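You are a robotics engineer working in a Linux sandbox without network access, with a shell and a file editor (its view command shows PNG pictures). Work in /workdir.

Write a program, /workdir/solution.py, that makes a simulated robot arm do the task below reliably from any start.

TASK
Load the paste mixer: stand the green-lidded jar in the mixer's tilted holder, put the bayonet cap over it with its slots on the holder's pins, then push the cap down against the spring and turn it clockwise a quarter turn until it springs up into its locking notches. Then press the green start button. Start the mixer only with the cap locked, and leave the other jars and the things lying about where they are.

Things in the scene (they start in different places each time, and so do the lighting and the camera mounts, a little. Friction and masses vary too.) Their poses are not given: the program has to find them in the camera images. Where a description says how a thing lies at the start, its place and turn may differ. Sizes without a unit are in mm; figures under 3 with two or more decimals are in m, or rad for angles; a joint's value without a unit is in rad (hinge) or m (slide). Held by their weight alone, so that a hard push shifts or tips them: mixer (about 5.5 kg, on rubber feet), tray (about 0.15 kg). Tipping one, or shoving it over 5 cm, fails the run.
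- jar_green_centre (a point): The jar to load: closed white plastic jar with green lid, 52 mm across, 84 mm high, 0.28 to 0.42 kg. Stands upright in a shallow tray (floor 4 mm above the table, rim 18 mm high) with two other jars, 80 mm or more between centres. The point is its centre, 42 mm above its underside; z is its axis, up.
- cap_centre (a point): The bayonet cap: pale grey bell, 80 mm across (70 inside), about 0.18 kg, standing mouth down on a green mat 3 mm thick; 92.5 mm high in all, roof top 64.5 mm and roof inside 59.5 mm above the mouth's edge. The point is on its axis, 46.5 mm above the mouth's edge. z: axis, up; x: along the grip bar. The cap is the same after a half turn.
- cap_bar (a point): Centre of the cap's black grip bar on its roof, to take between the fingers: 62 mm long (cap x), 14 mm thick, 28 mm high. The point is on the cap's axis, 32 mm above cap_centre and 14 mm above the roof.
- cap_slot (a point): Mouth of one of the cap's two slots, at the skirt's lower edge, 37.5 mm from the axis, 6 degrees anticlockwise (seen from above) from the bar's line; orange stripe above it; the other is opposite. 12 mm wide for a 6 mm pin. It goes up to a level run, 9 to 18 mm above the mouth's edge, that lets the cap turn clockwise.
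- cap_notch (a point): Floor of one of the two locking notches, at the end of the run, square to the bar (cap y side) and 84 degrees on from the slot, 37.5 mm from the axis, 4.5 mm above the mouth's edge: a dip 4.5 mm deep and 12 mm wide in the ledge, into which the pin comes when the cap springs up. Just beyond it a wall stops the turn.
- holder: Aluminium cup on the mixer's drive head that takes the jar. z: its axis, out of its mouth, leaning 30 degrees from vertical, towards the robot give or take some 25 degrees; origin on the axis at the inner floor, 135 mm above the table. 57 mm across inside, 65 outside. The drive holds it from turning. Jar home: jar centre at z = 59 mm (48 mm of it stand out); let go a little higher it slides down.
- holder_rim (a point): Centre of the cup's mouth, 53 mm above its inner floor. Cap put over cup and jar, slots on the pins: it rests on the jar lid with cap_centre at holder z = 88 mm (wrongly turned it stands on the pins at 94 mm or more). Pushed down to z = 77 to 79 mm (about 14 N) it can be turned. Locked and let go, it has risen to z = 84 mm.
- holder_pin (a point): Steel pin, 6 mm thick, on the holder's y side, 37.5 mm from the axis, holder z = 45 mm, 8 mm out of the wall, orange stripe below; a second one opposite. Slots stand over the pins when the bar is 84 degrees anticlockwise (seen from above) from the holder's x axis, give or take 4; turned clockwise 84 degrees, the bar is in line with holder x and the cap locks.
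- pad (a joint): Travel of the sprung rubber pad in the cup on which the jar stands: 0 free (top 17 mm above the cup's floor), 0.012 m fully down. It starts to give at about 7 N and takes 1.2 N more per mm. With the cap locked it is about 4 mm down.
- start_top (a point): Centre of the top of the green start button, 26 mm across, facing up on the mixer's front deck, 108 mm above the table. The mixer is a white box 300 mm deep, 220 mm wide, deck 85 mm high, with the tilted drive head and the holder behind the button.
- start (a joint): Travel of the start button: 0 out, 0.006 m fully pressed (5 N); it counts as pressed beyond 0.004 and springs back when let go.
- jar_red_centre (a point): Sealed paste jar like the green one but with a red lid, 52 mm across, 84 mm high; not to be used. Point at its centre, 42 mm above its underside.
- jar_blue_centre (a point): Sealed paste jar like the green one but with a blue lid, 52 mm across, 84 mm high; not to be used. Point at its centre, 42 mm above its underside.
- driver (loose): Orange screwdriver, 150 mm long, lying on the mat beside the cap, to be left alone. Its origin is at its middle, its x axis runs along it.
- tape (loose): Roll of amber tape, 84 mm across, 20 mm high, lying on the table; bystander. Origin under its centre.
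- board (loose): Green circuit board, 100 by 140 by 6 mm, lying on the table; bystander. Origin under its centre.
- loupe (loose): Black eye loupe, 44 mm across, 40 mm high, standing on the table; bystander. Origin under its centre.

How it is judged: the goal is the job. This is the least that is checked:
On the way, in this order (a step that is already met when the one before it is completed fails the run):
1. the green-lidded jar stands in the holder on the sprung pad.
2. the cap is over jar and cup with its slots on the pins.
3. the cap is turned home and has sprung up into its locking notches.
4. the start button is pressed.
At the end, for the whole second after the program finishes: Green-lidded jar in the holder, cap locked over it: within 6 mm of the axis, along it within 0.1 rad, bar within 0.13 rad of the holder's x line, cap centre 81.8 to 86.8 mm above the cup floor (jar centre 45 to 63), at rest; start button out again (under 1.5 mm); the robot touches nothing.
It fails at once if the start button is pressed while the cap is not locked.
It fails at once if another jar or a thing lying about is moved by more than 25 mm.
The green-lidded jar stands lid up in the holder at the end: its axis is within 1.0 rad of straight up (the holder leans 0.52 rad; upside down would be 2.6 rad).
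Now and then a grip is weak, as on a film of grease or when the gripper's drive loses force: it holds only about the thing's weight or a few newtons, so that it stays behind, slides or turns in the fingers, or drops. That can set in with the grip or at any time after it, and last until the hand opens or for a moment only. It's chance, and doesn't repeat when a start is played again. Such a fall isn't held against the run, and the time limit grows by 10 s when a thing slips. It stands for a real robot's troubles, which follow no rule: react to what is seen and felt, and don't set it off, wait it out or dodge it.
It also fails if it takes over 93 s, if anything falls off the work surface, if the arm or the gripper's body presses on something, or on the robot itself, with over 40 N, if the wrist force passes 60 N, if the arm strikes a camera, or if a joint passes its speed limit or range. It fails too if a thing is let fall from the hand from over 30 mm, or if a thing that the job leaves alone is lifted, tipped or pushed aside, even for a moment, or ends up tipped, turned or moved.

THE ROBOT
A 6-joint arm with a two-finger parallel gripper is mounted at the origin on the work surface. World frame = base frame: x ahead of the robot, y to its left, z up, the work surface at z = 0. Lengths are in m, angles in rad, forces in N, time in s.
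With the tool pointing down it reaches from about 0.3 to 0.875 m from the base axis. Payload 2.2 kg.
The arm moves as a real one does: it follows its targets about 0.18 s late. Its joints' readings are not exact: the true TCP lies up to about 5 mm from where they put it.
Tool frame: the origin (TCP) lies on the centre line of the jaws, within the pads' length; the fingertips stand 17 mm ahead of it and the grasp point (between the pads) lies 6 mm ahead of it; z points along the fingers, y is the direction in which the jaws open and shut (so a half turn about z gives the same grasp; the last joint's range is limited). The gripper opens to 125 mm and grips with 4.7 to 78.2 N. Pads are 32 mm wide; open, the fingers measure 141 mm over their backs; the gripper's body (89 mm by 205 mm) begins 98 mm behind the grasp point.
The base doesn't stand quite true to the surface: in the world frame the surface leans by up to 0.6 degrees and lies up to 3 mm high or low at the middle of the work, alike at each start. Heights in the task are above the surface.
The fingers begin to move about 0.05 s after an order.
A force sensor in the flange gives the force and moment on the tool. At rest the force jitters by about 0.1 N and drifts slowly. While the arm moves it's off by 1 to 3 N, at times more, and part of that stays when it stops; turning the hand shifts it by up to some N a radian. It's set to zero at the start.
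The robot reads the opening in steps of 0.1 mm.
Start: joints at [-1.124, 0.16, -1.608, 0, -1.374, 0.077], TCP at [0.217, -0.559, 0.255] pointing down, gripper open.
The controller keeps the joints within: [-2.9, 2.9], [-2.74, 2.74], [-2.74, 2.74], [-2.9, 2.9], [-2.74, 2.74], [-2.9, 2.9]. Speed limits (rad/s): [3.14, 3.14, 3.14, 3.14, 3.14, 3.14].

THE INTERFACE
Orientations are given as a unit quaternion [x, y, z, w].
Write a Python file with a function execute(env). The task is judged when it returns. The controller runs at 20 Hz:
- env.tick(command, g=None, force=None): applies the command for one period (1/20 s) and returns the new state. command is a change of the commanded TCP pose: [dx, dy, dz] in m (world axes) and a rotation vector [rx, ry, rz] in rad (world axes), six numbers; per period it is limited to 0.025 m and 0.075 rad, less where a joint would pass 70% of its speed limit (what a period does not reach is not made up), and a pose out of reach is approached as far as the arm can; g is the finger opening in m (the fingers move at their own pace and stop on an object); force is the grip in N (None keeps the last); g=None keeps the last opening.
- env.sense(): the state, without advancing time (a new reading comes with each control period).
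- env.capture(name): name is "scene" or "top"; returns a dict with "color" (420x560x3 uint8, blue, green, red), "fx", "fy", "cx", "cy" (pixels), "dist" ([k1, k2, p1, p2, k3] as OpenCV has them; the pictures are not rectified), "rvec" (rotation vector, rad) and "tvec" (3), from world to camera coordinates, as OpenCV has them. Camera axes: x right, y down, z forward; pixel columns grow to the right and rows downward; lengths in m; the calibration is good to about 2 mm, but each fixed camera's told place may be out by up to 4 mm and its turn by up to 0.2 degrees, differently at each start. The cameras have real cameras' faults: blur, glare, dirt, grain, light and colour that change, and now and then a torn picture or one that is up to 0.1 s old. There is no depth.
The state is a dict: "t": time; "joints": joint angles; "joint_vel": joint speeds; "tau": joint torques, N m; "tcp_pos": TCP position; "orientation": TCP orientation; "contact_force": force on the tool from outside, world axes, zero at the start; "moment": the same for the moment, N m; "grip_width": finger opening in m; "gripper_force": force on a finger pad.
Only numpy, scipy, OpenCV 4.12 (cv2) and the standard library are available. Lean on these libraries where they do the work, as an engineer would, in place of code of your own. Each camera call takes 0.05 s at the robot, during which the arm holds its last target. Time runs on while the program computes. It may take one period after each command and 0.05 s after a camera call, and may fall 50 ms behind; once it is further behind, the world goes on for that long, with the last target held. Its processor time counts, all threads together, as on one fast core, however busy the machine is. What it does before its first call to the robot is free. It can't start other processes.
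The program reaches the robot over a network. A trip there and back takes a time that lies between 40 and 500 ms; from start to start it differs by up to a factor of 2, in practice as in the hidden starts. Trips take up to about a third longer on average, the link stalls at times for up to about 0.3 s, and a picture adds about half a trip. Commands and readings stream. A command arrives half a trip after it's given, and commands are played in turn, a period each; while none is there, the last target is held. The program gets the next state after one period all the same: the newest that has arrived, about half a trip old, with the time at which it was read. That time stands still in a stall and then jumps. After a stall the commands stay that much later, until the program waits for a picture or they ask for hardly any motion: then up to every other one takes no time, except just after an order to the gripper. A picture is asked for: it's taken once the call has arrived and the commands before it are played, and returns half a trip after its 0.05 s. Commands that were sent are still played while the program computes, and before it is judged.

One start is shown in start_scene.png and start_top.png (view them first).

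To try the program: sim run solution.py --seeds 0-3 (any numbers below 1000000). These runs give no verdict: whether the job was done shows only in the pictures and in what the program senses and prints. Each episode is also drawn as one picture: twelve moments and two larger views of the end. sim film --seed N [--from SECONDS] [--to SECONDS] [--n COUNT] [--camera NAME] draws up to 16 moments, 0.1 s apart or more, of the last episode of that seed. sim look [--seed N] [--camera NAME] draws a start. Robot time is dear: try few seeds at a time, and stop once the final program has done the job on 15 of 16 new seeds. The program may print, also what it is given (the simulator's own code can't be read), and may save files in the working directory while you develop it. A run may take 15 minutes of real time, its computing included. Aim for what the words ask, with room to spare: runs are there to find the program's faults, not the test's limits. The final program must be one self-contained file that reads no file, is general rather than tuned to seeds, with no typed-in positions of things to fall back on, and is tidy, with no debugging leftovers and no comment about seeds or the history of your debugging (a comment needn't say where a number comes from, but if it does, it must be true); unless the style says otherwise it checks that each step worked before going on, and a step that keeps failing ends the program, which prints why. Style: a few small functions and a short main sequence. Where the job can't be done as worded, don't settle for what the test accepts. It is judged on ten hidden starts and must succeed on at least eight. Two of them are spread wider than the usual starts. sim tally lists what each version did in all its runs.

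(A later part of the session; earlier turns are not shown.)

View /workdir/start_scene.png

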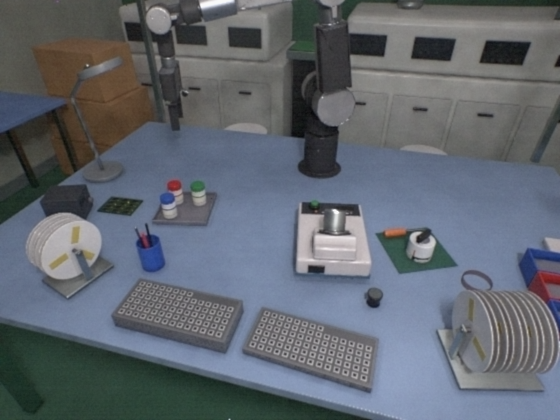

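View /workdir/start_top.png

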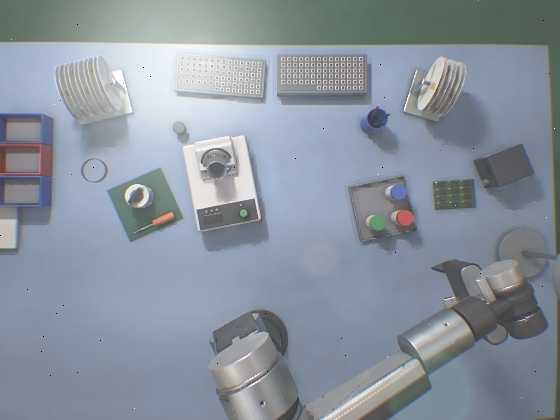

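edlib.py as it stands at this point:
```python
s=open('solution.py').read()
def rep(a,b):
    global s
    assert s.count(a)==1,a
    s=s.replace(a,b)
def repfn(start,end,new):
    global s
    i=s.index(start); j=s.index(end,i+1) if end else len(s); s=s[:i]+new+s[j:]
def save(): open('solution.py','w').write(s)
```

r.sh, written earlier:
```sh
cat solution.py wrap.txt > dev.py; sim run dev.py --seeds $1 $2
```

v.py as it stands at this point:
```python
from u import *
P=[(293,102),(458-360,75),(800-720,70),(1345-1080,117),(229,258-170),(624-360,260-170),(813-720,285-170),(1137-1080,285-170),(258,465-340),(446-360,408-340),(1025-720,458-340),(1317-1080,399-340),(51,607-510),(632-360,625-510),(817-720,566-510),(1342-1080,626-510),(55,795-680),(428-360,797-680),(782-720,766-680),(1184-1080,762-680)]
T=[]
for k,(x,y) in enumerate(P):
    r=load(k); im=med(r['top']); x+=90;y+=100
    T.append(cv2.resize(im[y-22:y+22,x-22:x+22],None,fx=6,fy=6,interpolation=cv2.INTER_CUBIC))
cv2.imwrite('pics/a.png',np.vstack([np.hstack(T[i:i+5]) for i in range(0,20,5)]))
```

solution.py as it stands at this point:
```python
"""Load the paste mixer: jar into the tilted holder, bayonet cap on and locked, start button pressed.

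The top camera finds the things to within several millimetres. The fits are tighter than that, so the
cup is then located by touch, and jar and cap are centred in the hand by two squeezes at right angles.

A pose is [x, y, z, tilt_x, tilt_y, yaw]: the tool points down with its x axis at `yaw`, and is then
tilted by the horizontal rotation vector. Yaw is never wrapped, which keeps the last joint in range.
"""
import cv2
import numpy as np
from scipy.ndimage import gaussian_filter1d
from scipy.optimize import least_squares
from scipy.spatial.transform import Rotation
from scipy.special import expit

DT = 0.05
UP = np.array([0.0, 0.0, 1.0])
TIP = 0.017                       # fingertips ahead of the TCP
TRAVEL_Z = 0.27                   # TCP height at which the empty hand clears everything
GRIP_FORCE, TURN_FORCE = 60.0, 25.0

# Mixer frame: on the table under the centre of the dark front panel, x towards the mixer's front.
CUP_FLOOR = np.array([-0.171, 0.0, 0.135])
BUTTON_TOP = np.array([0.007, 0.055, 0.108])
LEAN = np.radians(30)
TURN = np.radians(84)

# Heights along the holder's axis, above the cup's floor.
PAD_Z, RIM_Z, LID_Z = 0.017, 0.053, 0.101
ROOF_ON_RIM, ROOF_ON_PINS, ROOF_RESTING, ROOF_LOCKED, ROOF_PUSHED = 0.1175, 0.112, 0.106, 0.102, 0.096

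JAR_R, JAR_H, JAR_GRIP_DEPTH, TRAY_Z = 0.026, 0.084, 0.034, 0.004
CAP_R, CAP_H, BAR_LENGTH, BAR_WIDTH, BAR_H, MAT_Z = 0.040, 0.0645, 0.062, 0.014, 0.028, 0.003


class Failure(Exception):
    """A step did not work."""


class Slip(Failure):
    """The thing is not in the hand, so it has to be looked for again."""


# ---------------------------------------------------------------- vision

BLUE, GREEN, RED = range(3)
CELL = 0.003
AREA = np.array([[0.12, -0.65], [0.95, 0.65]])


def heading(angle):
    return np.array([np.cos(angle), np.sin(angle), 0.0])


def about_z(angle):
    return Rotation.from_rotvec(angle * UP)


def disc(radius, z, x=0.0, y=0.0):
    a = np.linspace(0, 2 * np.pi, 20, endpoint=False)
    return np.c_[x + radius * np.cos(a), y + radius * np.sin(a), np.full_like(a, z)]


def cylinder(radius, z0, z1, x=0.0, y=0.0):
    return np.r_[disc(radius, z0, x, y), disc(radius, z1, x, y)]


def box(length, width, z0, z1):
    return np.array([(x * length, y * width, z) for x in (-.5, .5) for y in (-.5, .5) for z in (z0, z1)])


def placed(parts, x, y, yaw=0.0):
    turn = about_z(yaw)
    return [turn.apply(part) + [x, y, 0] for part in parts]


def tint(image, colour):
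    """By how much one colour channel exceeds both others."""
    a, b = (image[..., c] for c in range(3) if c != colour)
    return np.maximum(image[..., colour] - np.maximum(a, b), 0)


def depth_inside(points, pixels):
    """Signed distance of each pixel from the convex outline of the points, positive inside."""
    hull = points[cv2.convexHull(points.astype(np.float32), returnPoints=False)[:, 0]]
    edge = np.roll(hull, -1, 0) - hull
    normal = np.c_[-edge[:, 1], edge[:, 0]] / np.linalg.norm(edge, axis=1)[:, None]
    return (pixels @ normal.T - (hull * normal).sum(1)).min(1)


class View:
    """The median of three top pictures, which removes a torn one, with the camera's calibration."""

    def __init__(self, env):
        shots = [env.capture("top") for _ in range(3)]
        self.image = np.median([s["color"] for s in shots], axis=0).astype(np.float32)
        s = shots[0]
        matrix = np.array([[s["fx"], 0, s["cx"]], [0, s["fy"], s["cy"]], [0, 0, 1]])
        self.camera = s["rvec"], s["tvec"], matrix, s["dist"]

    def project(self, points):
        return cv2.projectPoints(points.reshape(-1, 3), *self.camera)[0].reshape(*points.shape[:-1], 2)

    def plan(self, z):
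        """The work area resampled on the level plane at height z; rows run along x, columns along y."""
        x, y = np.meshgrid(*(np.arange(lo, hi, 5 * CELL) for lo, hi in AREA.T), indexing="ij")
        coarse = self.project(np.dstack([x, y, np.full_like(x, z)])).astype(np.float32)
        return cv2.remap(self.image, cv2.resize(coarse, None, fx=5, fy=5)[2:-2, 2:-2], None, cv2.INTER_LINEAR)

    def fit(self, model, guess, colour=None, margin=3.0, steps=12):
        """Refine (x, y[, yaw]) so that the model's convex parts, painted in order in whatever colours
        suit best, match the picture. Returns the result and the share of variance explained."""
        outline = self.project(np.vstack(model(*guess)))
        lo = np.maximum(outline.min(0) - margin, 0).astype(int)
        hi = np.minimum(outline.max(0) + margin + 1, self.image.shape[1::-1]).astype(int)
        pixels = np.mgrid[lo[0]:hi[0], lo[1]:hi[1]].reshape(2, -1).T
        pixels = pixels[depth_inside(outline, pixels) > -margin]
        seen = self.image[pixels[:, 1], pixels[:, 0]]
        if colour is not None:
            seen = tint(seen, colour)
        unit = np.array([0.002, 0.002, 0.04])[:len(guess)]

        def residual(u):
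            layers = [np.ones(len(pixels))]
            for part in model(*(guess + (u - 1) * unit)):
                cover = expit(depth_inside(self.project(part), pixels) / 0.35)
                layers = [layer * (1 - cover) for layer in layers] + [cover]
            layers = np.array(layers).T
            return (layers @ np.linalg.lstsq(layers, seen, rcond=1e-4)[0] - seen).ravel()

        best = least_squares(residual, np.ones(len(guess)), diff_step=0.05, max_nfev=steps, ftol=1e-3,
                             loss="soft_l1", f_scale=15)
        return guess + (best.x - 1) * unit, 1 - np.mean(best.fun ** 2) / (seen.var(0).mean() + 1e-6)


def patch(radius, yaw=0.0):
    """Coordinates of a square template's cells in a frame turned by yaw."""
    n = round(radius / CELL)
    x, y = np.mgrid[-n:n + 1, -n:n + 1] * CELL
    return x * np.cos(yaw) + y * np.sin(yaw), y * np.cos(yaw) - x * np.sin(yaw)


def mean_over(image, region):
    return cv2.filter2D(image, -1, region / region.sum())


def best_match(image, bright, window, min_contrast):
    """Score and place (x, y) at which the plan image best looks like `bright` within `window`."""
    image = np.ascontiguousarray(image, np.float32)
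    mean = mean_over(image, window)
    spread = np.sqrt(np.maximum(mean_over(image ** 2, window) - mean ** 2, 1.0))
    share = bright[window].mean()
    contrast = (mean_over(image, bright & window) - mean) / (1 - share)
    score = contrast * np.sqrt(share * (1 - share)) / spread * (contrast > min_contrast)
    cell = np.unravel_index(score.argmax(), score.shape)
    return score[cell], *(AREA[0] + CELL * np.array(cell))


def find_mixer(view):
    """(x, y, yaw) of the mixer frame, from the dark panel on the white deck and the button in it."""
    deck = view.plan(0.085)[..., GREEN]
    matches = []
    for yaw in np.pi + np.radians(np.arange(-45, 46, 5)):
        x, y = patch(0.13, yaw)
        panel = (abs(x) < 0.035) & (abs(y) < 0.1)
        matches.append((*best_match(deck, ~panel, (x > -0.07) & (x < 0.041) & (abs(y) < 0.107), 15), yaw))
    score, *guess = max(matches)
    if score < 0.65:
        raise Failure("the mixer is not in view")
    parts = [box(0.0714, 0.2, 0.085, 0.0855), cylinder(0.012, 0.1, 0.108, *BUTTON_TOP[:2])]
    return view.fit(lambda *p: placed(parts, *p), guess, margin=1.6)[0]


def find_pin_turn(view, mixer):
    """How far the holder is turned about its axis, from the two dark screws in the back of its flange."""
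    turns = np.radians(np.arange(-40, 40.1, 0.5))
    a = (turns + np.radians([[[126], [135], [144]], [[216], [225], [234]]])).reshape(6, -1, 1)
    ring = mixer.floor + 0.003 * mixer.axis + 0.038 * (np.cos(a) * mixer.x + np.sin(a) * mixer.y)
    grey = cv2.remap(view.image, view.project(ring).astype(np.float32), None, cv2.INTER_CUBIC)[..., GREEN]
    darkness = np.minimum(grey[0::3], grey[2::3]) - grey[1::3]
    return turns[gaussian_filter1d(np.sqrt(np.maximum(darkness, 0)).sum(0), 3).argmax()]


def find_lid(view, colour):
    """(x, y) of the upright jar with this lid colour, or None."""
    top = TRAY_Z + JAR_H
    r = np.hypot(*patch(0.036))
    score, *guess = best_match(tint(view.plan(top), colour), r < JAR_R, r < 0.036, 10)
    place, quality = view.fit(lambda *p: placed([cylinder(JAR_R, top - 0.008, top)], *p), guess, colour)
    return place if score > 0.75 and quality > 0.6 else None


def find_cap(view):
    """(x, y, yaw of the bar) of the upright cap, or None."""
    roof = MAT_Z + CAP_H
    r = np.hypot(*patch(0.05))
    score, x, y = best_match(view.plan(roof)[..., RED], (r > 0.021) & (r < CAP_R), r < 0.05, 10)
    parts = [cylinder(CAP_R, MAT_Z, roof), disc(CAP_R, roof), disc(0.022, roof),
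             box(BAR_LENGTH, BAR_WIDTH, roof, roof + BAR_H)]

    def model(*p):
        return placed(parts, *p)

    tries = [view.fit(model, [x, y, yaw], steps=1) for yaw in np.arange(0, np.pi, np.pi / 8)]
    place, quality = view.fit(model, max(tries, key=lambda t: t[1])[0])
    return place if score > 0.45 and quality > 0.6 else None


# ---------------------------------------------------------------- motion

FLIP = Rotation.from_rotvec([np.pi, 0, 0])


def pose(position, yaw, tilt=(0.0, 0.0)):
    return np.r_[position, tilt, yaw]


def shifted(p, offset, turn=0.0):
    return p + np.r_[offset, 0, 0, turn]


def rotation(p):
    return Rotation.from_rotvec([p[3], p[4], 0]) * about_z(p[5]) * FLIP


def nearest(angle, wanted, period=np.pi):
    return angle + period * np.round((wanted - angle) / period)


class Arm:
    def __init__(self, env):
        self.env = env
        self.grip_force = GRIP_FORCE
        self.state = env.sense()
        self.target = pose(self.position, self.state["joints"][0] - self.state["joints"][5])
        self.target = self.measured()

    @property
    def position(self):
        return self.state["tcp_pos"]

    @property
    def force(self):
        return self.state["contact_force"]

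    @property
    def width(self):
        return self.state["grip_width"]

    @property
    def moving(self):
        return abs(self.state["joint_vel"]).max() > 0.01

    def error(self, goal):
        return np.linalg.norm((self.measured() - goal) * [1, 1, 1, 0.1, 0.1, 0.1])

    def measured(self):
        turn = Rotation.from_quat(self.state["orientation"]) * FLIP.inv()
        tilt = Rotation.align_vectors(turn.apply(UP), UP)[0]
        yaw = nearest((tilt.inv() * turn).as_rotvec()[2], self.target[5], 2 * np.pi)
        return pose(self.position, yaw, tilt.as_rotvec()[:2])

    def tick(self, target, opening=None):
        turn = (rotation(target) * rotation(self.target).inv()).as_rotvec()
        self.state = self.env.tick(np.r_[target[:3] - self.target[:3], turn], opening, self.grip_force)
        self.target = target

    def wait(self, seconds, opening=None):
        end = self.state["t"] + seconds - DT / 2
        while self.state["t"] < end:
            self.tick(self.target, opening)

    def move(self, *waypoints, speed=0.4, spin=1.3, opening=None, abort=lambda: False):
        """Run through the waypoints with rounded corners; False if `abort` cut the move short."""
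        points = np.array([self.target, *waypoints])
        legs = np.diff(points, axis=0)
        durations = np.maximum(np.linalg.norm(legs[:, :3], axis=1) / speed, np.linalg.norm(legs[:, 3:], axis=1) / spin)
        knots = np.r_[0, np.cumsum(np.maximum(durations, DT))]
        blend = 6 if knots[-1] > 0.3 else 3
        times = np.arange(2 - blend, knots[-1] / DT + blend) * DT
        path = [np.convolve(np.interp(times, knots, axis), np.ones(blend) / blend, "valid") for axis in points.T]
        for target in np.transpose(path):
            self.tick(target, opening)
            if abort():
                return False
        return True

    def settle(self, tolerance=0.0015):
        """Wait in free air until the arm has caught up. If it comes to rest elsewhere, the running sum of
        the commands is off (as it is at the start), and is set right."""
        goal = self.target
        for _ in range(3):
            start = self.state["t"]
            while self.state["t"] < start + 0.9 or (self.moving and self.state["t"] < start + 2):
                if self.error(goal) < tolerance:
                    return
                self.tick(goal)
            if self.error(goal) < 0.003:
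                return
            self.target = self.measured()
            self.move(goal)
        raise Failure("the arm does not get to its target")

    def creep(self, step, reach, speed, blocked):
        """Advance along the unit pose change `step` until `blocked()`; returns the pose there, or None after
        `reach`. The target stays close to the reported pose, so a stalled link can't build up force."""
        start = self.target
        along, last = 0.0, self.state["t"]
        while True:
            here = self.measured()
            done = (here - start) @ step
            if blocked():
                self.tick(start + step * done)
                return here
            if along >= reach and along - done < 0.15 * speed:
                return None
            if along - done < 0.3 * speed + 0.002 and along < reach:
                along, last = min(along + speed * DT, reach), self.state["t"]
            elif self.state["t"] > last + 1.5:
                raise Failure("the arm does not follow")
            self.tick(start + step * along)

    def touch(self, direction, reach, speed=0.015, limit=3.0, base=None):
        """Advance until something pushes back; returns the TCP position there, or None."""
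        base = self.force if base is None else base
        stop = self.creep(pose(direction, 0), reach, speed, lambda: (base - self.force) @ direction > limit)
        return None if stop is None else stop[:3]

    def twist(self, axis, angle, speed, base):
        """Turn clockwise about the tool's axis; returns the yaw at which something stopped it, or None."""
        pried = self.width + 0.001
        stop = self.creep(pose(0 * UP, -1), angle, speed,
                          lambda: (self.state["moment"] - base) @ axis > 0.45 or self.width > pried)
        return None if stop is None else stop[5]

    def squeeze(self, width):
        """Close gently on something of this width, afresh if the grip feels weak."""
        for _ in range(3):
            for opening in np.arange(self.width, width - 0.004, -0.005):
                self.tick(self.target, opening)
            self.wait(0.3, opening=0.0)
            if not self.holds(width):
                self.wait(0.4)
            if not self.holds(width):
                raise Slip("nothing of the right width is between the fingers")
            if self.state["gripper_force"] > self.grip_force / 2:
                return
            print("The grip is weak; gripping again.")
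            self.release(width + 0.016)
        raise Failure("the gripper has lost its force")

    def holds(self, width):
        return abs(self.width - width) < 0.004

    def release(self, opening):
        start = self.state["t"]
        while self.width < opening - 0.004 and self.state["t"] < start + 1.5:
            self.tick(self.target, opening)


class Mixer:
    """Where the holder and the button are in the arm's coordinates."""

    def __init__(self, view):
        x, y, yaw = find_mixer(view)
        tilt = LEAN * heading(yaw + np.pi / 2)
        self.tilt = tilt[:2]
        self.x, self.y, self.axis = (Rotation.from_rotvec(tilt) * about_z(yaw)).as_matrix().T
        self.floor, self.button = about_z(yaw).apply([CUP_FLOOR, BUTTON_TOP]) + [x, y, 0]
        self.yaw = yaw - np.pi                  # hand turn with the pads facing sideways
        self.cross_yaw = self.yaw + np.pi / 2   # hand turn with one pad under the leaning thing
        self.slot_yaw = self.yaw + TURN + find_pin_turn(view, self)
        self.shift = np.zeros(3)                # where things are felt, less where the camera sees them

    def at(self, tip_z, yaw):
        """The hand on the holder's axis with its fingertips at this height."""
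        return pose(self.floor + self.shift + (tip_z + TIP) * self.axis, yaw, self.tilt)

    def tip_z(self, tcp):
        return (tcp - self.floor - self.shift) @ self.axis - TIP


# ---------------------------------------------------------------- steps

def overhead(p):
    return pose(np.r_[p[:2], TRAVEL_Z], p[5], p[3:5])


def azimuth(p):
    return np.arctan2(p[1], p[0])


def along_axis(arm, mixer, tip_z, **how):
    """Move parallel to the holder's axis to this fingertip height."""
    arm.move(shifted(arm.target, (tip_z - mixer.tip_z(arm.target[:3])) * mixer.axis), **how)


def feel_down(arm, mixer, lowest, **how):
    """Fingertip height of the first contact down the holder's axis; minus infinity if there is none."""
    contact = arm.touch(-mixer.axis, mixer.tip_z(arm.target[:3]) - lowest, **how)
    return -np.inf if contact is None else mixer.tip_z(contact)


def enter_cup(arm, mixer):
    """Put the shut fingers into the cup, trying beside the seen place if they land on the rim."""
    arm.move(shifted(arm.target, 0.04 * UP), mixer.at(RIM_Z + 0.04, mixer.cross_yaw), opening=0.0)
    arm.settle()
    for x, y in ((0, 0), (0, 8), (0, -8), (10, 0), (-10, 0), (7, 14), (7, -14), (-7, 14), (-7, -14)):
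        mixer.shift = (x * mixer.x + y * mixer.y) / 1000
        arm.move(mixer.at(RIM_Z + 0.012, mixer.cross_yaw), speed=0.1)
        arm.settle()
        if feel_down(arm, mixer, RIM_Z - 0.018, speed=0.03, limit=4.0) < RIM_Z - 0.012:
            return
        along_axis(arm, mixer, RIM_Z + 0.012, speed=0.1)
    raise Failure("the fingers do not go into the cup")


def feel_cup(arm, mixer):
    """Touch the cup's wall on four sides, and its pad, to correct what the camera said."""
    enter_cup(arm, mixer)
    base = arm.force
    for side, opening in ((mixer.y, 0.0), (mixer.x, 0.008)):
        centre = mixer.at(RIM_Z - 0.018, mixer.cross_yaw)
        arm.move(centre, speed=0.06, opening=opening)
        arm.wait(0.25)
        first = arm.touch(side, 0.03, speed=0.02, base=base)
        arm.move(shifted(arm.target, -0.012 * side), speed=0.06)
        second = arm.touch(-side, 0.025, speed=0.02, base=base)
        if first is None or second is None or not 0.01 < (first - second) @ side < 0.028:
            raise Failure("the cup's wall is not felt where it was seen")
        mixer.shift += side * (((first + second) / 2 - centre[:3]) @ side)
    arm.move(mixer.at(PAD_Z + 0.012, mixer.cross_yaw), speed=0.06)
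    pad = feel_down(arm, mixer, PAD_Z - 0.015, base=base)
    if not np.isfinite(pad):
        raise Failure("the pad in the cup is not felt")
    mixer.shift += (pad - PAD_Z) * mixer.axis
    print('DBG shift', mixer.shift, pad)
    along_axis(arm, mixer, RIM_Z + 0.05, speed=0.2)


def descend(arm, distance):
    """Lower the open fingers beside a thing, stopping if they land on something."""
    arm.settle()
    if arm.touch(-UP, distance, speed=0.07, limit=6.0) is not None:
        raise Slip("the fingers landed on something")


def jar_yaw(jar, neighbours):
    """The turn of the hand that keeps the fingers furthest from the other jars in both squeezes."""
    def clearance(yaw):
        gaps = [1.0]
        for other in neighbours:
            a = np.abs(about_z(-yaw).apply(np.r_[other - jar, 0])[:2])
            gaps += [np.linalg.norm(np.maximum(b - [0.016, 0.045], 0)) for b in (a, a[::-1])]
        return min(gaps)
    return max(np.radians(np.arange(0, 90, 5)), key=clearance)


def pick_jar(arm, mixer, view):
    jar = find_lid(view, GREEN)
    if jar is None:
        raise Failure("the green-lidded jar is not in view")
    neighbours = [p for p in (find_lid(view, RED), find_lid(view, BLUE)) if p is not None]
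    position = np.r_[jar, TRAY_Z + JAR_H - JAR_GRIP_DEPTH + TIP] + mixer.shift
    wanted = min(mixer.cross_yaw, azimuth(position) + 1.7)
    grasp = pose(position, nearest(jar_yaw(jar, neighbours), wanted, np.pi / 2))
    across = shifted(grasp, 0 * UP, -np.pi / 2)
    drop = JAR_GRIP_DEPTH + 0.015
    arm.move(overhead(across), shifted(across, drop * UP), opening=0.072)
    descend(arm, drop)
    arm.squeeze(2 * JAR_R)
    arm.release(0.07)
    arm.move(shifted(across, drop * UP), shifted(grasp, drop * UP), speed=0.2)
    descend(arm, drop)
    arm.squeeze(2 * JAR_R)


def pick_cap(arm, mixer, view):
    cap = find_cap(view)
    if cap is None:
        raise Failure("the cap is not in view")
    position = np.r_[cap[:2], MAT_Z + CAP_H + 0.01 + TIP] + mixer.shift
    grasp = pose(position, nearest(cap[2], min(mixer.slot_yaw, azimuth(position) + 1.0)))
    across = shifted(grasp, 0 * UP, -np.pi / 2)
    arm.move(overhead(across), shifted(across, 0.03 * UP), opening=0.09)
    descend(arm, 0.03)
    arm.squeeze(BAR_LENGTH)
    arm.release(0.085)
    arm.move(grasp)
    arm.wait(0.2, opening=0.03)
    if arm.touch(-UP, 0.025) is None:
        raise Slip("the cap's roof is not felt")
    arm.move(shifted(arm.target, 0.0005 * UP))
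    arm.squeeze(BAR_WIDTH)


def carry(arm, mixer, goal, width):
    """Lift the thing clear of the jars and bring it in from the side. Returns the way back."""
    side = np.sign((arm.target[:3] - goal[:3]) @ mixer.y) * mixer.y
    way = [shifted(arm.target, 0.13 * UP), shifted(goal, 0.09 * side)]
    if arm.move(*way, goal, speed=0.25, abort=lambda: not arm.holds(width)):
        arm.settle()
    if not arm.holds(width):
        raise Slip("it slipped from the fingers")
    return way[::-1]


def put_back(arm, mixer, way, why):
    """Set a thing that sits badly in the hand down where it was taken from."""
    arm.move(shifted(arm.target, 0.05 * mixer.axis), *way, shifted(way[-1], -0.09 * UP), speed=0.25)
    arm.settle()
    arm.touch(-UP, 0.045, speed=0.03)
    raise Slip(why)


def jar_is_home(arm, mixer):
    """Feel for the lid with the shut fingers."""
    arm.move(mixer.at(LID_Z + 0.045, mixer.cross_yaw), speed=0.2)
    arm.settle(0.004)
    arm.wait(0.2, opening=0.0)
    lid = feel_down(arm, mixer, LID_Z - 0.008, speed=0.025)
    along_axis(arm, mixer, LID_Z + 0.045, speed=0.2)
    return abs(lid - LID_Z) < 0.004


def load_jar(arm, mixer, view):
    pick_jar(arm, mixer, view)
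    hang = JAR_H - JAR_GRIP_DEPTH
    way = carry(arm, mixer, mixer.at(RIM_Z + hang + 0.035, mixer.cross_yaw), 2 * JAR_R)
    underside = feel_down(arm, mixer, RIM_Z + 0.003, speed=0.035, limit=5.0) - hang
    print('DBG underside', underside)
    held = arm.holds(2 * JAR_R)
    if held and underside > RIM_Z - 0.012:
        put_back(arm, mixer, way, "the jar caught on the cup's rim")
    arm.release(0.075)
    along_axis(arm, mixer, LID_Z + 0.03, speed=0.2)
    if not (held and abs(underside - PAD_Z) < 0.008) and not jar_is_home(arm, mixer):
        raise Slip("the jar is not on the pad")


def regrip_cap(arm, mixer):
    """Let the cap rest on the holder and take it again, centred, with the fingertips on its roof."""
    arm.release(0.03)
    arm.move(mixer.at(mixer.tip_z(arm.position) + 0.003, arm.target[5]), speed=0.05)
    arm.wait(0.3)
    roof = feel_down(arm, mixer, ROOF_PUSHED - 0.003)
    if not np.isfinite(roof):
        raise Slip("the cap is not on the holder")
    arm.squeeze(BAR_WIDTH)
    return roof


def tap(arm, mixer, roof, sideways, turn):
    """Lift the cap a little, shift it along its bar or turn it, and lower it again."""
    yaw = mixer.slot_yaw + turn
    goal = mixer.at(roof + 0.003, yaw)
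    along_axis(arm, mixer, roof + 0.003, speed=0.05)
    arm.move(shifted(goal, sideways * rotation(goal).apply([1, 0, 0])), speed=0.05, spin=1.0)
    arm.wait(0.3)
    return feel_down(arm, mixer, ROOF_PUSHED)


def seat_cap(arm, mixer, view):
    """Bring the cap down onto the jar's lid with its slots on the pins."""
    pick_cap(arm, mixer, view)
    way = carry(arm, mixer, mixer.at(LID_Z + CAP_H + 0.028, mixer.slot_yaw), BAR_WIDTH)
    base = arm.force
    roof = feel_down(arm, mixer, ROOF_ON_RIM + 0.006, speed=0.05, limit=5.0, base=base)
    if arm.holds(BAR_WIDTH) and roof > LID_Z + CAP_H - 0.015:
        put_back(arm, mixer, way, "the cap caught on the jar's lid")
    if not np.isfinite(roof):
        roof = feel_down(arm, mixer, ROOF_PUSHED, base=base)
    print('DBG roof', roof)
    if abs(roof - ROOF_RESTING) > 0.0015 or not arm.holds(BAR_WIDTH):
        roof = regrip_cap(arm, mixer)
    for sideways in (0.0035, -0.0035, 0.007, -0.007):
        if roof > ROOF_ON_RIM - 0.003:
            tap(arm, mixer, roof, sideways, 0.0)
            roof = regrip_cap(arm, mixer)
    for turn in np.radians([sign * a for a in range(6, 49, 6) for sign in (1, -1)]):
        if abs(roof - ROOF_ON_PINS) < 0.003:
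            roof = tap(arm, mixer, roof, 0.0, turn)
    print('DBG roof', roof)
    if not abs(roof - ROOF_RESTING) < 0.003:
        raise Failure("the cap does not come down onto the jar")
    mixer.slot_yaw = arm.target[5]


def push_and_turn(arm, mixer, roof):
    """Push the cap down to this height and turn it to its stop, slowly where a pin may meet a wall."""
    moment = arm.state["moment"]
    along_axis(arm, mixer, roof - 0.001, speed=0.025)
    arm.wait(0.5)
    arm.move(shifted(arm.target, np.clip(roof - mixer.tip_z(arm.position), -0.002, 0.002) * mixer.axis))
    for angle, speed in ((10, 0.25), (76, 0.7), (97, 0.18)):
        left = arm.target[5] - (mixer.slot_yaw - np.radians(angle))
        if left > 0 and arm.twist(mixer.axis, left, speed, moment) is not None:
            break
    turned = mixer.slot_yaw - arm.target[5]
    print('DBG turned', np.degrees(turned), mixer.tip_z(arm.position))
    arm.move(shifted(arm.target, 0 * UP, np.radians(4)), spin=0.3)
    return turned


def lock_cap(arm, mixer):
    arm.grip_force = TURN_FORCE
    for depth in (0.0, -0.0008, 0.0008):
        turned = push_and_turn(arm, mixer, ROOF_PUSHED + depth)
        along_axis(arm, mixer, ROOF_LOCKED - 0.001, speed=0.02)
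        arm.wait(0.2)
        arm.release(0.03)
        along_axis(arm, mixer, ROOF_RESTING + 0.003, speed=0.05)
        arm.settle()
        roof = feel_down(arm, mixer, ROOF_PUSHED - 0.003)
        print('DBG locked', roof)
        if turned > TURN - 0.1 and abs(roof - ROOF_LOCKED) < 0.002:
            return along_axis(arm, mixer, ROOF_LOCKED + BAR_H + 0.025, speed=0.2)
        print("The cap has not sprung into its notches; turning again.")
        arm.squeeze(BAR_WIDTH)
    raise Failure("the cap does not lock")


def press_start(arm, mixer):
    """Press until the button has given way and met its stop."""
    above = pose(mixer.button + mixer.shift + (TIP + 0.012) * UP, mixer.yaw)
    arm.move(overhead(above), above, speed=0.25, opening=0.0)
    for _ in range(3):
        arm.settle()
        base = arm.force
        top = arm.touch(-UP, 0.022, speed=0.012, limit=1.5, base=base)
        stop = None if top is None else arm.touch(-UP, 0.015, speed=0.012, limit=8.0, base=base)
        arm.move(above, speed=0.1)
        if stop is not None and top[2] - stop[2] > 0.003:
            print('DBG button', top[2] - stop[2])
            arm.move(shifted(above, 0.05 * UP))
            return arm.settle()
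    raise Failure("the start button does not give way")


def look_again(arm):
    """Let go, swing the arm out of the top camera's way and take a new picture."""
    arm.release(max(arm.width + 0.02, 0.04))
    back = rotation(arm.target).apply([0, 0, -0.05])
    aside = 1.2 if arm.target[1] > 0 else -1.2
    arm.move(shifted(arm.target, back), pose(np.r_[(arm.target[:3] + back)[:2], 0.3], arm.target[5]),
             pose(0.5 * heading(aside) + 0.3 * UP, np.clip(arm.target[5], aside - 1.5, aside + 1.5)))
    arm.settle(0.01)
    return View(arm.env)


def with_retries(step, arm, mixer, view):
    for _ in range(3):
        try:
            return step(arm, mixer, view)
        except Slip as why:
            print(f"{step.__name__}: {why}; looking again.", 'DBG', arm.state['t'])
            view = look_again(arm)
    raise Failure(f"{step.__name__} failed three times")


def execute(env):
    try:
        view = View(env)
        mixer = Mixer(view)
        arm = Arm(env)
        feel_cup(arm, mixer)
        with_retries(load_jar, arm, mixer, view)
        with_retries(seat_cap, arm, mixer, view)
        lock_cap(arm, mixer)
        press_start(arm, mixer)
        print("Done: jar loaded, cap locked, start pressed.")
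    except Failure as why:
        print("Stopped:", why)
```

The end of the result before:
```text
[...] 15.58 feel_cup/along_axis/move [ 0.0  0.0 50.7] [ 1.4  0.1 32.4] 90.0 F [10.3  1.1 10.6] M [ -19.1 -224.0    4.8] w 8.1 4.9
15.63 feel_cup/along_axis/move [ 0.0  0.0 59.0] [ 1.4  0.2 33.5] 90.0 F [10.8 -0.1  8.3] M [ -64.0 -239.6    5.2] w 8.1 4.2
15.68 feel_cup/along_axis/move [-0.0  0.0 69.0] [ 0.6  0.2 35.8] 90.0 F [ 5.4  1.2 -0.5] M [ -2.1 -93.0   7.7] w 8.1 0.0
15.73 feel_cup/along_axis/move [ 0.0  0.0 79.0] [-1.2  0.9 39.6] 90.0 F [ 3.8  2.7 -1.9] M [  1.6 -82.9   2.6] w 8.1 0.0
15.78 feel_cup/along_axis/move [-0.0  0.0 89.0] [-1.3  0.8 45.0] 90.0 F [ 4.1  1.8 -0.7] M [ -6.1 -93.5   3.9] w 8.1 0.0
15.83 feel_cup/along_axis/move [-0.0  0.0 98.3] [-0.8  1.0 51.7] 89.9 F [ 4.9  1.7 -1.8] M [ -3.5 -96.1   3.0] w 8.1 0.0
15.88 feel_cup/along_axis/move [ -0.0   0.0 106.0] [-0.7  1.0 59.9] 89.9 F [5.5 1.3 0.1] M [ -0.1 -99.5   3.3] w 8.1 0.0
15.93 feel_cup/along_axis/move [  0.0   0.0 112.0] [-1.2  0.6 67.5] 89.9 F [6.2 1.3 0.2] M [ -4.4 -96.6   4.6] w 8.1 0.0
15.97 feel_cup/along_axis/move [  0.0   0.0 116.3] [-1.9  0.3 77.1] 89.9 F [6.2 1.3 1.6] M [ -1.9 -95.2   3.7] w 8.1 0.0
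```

```bash
cd /workdir; cat > ed.py <<'E'
from edlib import *
repfn('    def creep(','    def twist(','''    def creep(self, step, reach, speed, blocked):
        """Advance along the unit pose change `step` until `blocked()`; returns the pose there, or None after
        `reach`. The target stays close to the reported pose, so a stalled link can't build up force."""
        start = self.target
        along, last = 0.0, self.state["t"]
        while True:
            here = self.measured()
            done = (here - start) @ step
            if blocked():
                self.tick(start + step * done)
                return here
            if along >= reach and along - done < 0.15 * speed:
                return None
            if along - done < 0.3 * speed + 0.002 and along < reach:
                along, last = min(along + speed * DT, reach), self.state["t"]
            elif self.state["t"] > last + 1.5:
                raise Failure("the arm does not follow")
            self.tick(start + step * along)

    def touch(self, direction, reach, speed=0.015, limit=3.0, base=None):
        """Advance until something pushes back; returns the TCP position there, or None."""
        base = self.force if base is None else base
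        stop = self.creep(pose(direction, 0), reach, speed, lambda: (base - self.force) @ direction > limit)
        return None if stop is None else stop[:3]

    def measure(self, direction, reach, **how):
        """Like `touch`, but repeated if the moment of contact was lost in a stall of the link."""
        for _ in range(3):
            contact = self.touch(direction, reach, **how)
            if contact is None or self.state["t"] - self.times[0] < 3.5 * DT:
                break
            self.move(shifted(self.target, -0.008 * direction), speed=0.05)
            self.settle()
            reach = 0.012
        return contact

''')
rep('''        self.target = target

''','''        self.target = target
        self.times.append(self.state["t"])

''')
rep('''        self.state = env.sense()
''','''        self.state = env.sense()
        self.times = deque([self.state["t"]], maxlen=3)
''')
rep('import cv2\n','from collections import deque\n\nimport cv2\n')
rep("contact = arm.touch(-mixer.axis, mixer.tip_z(arm.target[:3]) - lowest, **how)","contact = arm.measure(-mixer.axis, mixer.tip_z(arm.target[:3]) - lowest, **how)")
repfn('def feel_cup','def descend','''def feel_cup(arm, mixer):
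    """Touch the cup's wall on four sides, and its rim, to correct what the camera said."""
    enter_cup(arm, mixer)
    base = arm.force
    for side, opening in ((mixer.y, 0.0), (mixer.x, 0.008)):
        centre = mixer.at(RIM_Z - 0.018, mixer.cross_yaw)
        arm.move(centre, speed=0.06, opening=opening)
        arm.settle(0.004)
        first = arm.touch(side, 0.03, speed=0.02, base=base)
        arm.move(shifted(arm.target, -0.012 * side), speed=0.06)
        second = arm.touch(-side, 0.025, speed=0.02, base=base)
        if first is None or second is None or not 0.01 < (first - second) @ side < 0.028:
            raise Failure("the cup's wall is not felt where it was seen")
        mixer.shift += side * (((first + second) / 2 - centre[:3]) @ side)
    arm.move(mixer.at(RIM_Z - 0.018, mixer.cross_yaw), mixer.at(RIM_Z + 0.011, mixer.cross_yaw), speed=0.08)
    arm.settle(0.002)
    arm.release(0.054)
    rim = feel_down(arm, mixer, RIM_Z - 0.012, base=base)
    if not np.isfinite(rim):
        raise Failure("the cup's rim is not felt")
    mixer.shift += (rim - RIM_Z) * mixer.axis
    print('DBG shift', mixer.shift, rim)
    along_axis(arm, mixer, RIM_Z + 0.05, speed=0.2)


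''')
rep("underside = feel_down(arm, mixer, RIM_Z + 0.003, speed=0.035, limit=5.0) - hang","underside = feel_down(arm, mixer, RIM_Z + 0.002, speed=0.035, limit=5.0) - hang")
rep('''    along_axis(arm, mixer, roof - 0.001, speed=0.025)
    arm.wait(0.5)
    arm.move(shifted(arm.target, np.clip(roof - mixer.tip_z(arm.position), -0.002, 0.002) * mixer.axis))
''','''    if arm.touch(-mixer.axis, mixer.tip_z(arm.target[:3]) - roof + 0.001, speed=0.02, limit=24.0) is None:
        arm.wait(0.5)
        arm.move(shifted(arm.target, np.clip(roof - mixer.tip_z(arm.position), -0.001, 0.001) * mixer.axis))
''')
save()
E
python3 ed.py
cat > hook2.txt <<'E'
import random as _r
_st={'n':0,'k':None}
def _hook(s,names,g):
    if 'carry' in names:
        _st['n']+=1
        if _st['k']<=_st['n']<_st['k']+3: return _st['w']+.003
        if _st['n']==_st['k']+3: return 0.
    return g
def _execute(env):
    view=View(env); mixer=Mixer(view); arm=Arm(env); env.m=mixer
    arm.move(shifted(arm.target,.04*UP)); arm.settle()
    for step,w in ((load_jar,.052),(seat_cap,.014)):
        _st.update(n=0,k=_r.randint(10,44),w=w); print('drop tick',_st['k'])
        try: step(arm,mixer,view)
        except Failure as e: print(e)
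        look_again(arm); env.capture('scene')
E
cat solution.py wrap.txt hook2.txt > dev.py; sim run dev.py --seeds 20-27 | grep -v drawn | tee o.txt
cat > dv.py <<'E'
import pickle,re,cv2,numpy as np,sys
T=[]
for f in re.findall(r'logs/\S+',open('o.txt').read()):
    C=pickle.load(open(f,'rb'))['C']; c=[c for n,t,c in C if n=='top']
    T.append(np.median([x['color'] for x in c[-3:]],0).astype(np.uint8)[60:330,40:500])
while len(T)%3: T.append(0*T[0])
cv2.imwrite('pics/a.png',np.vstack([np.hstack(T[i:i+3]) for i in range(0,len(T),3)]))
E
python3 dv.py
```

View /workdir/pics/a.png

```text
seed 20: ran (31.41 s, 1.03 s of it while the program computed)
  peaks (forces smoothed over 0.04 s; joint_speed as a share of its limit): {'wrist_N': 10.93, 'joint_speed': 0.64}
  printed:
    drop tick 23
    it slipped from the fingers
    drop tick 41
    The grip is weak; gripping again.
    it slipped from the fingers
    logs/219357_23701.pkl
seed 21: ran (28.3 s, 1.09 s of it while the program computed)
  peaks (forces smoothed over 0.04 s; joint_speed as a share of its limit): {'wrist_N': 9.87, 'joint_speed': 0.41}
  printed:
    drop tick 10
    it slipped from the fingers
    drop tick 23
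    it slipped from the fingers
    logs/219376_23703.pkl
seed 22: ran (35.88 s, 1.06 s of it while the program computed)
  peaks (forces smoothed over 0.04 s; joint_speed as a share of its limit): {'wrist_N': 24.28, 'joint_speed': 0.63}
  printed:
    drop tick 25
    DBG underside 0.06929082698406913
    the jar caught on the cup's rim
    drop tick 20
    it slipped from the fingers
    logs/219367_23705.pkl
seed 23: ran (36.77 s, 1.07 s of it while the program computed)
  peaks (forces smoothed over 0.04 s; joint_speed as a share of its limit): {'wrist_N': 36.68, 'joint_speed': 0.41}
  printed:
    drop tick 39
    DBG underside 0.06259554295632758
    the jar caught on the cup's rim
    drop tick 35
    it slipped from the fingers
    logs/219359_23707.pkl
seed 24: ran (29.5 s, 1.03 s of it while the program computed)
  peaks (forces smoothed over 0.04 s; joint_speed as a share of its limit): {'wrist_N': 18.41, 'joint_speed': 0.41}
  printed:
    drop tick 13
    it slipped from the fingers
    drop tick 17
    it slipped from the fingers
    logs/219439_25729.pkl
seed 25: ran (33.5 s, 1.08 s of it while the program computed)
  peaks (forces smoothed over 0.04 s; joint_speed as a share of its limit): {'wrist_N': 17.42, 'joint_speed': 0.41}
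  printed:
    drop tick 27
    it slipped from the fingers
    drop tick 44
    it slipped from the fingers
    logs/219450_25734.pkl
seed 26: ran (29.47 s, 1.1 s of it while the program computed)
  peaks (forces smoothed over 0.04 s; joint_speed as a share of its limit): {'wrist_N': 11.93, 'joint_speed': 0.6}
  printed:
    drop tick 35
    it slipped from the fingers
    drop tick 22
    it slipped from the fingers
    logs/219451_26277.pkl
seed 27: ran (34.56 s, 1.08 s of it while the program computed)
  peaks (forces smoothed over 0.04 s; joint_speed as a share of its limit): {'wrist_N': 22.23, 'joint_speed': 0.59}
  printed:
    drop tick 43
    DBG underside 0.07002768247726937
    the jar caught on the cup's rim
    drop tick 19
    it slipped from the fingers
    logs/219471_26659.pkl
8 run
```

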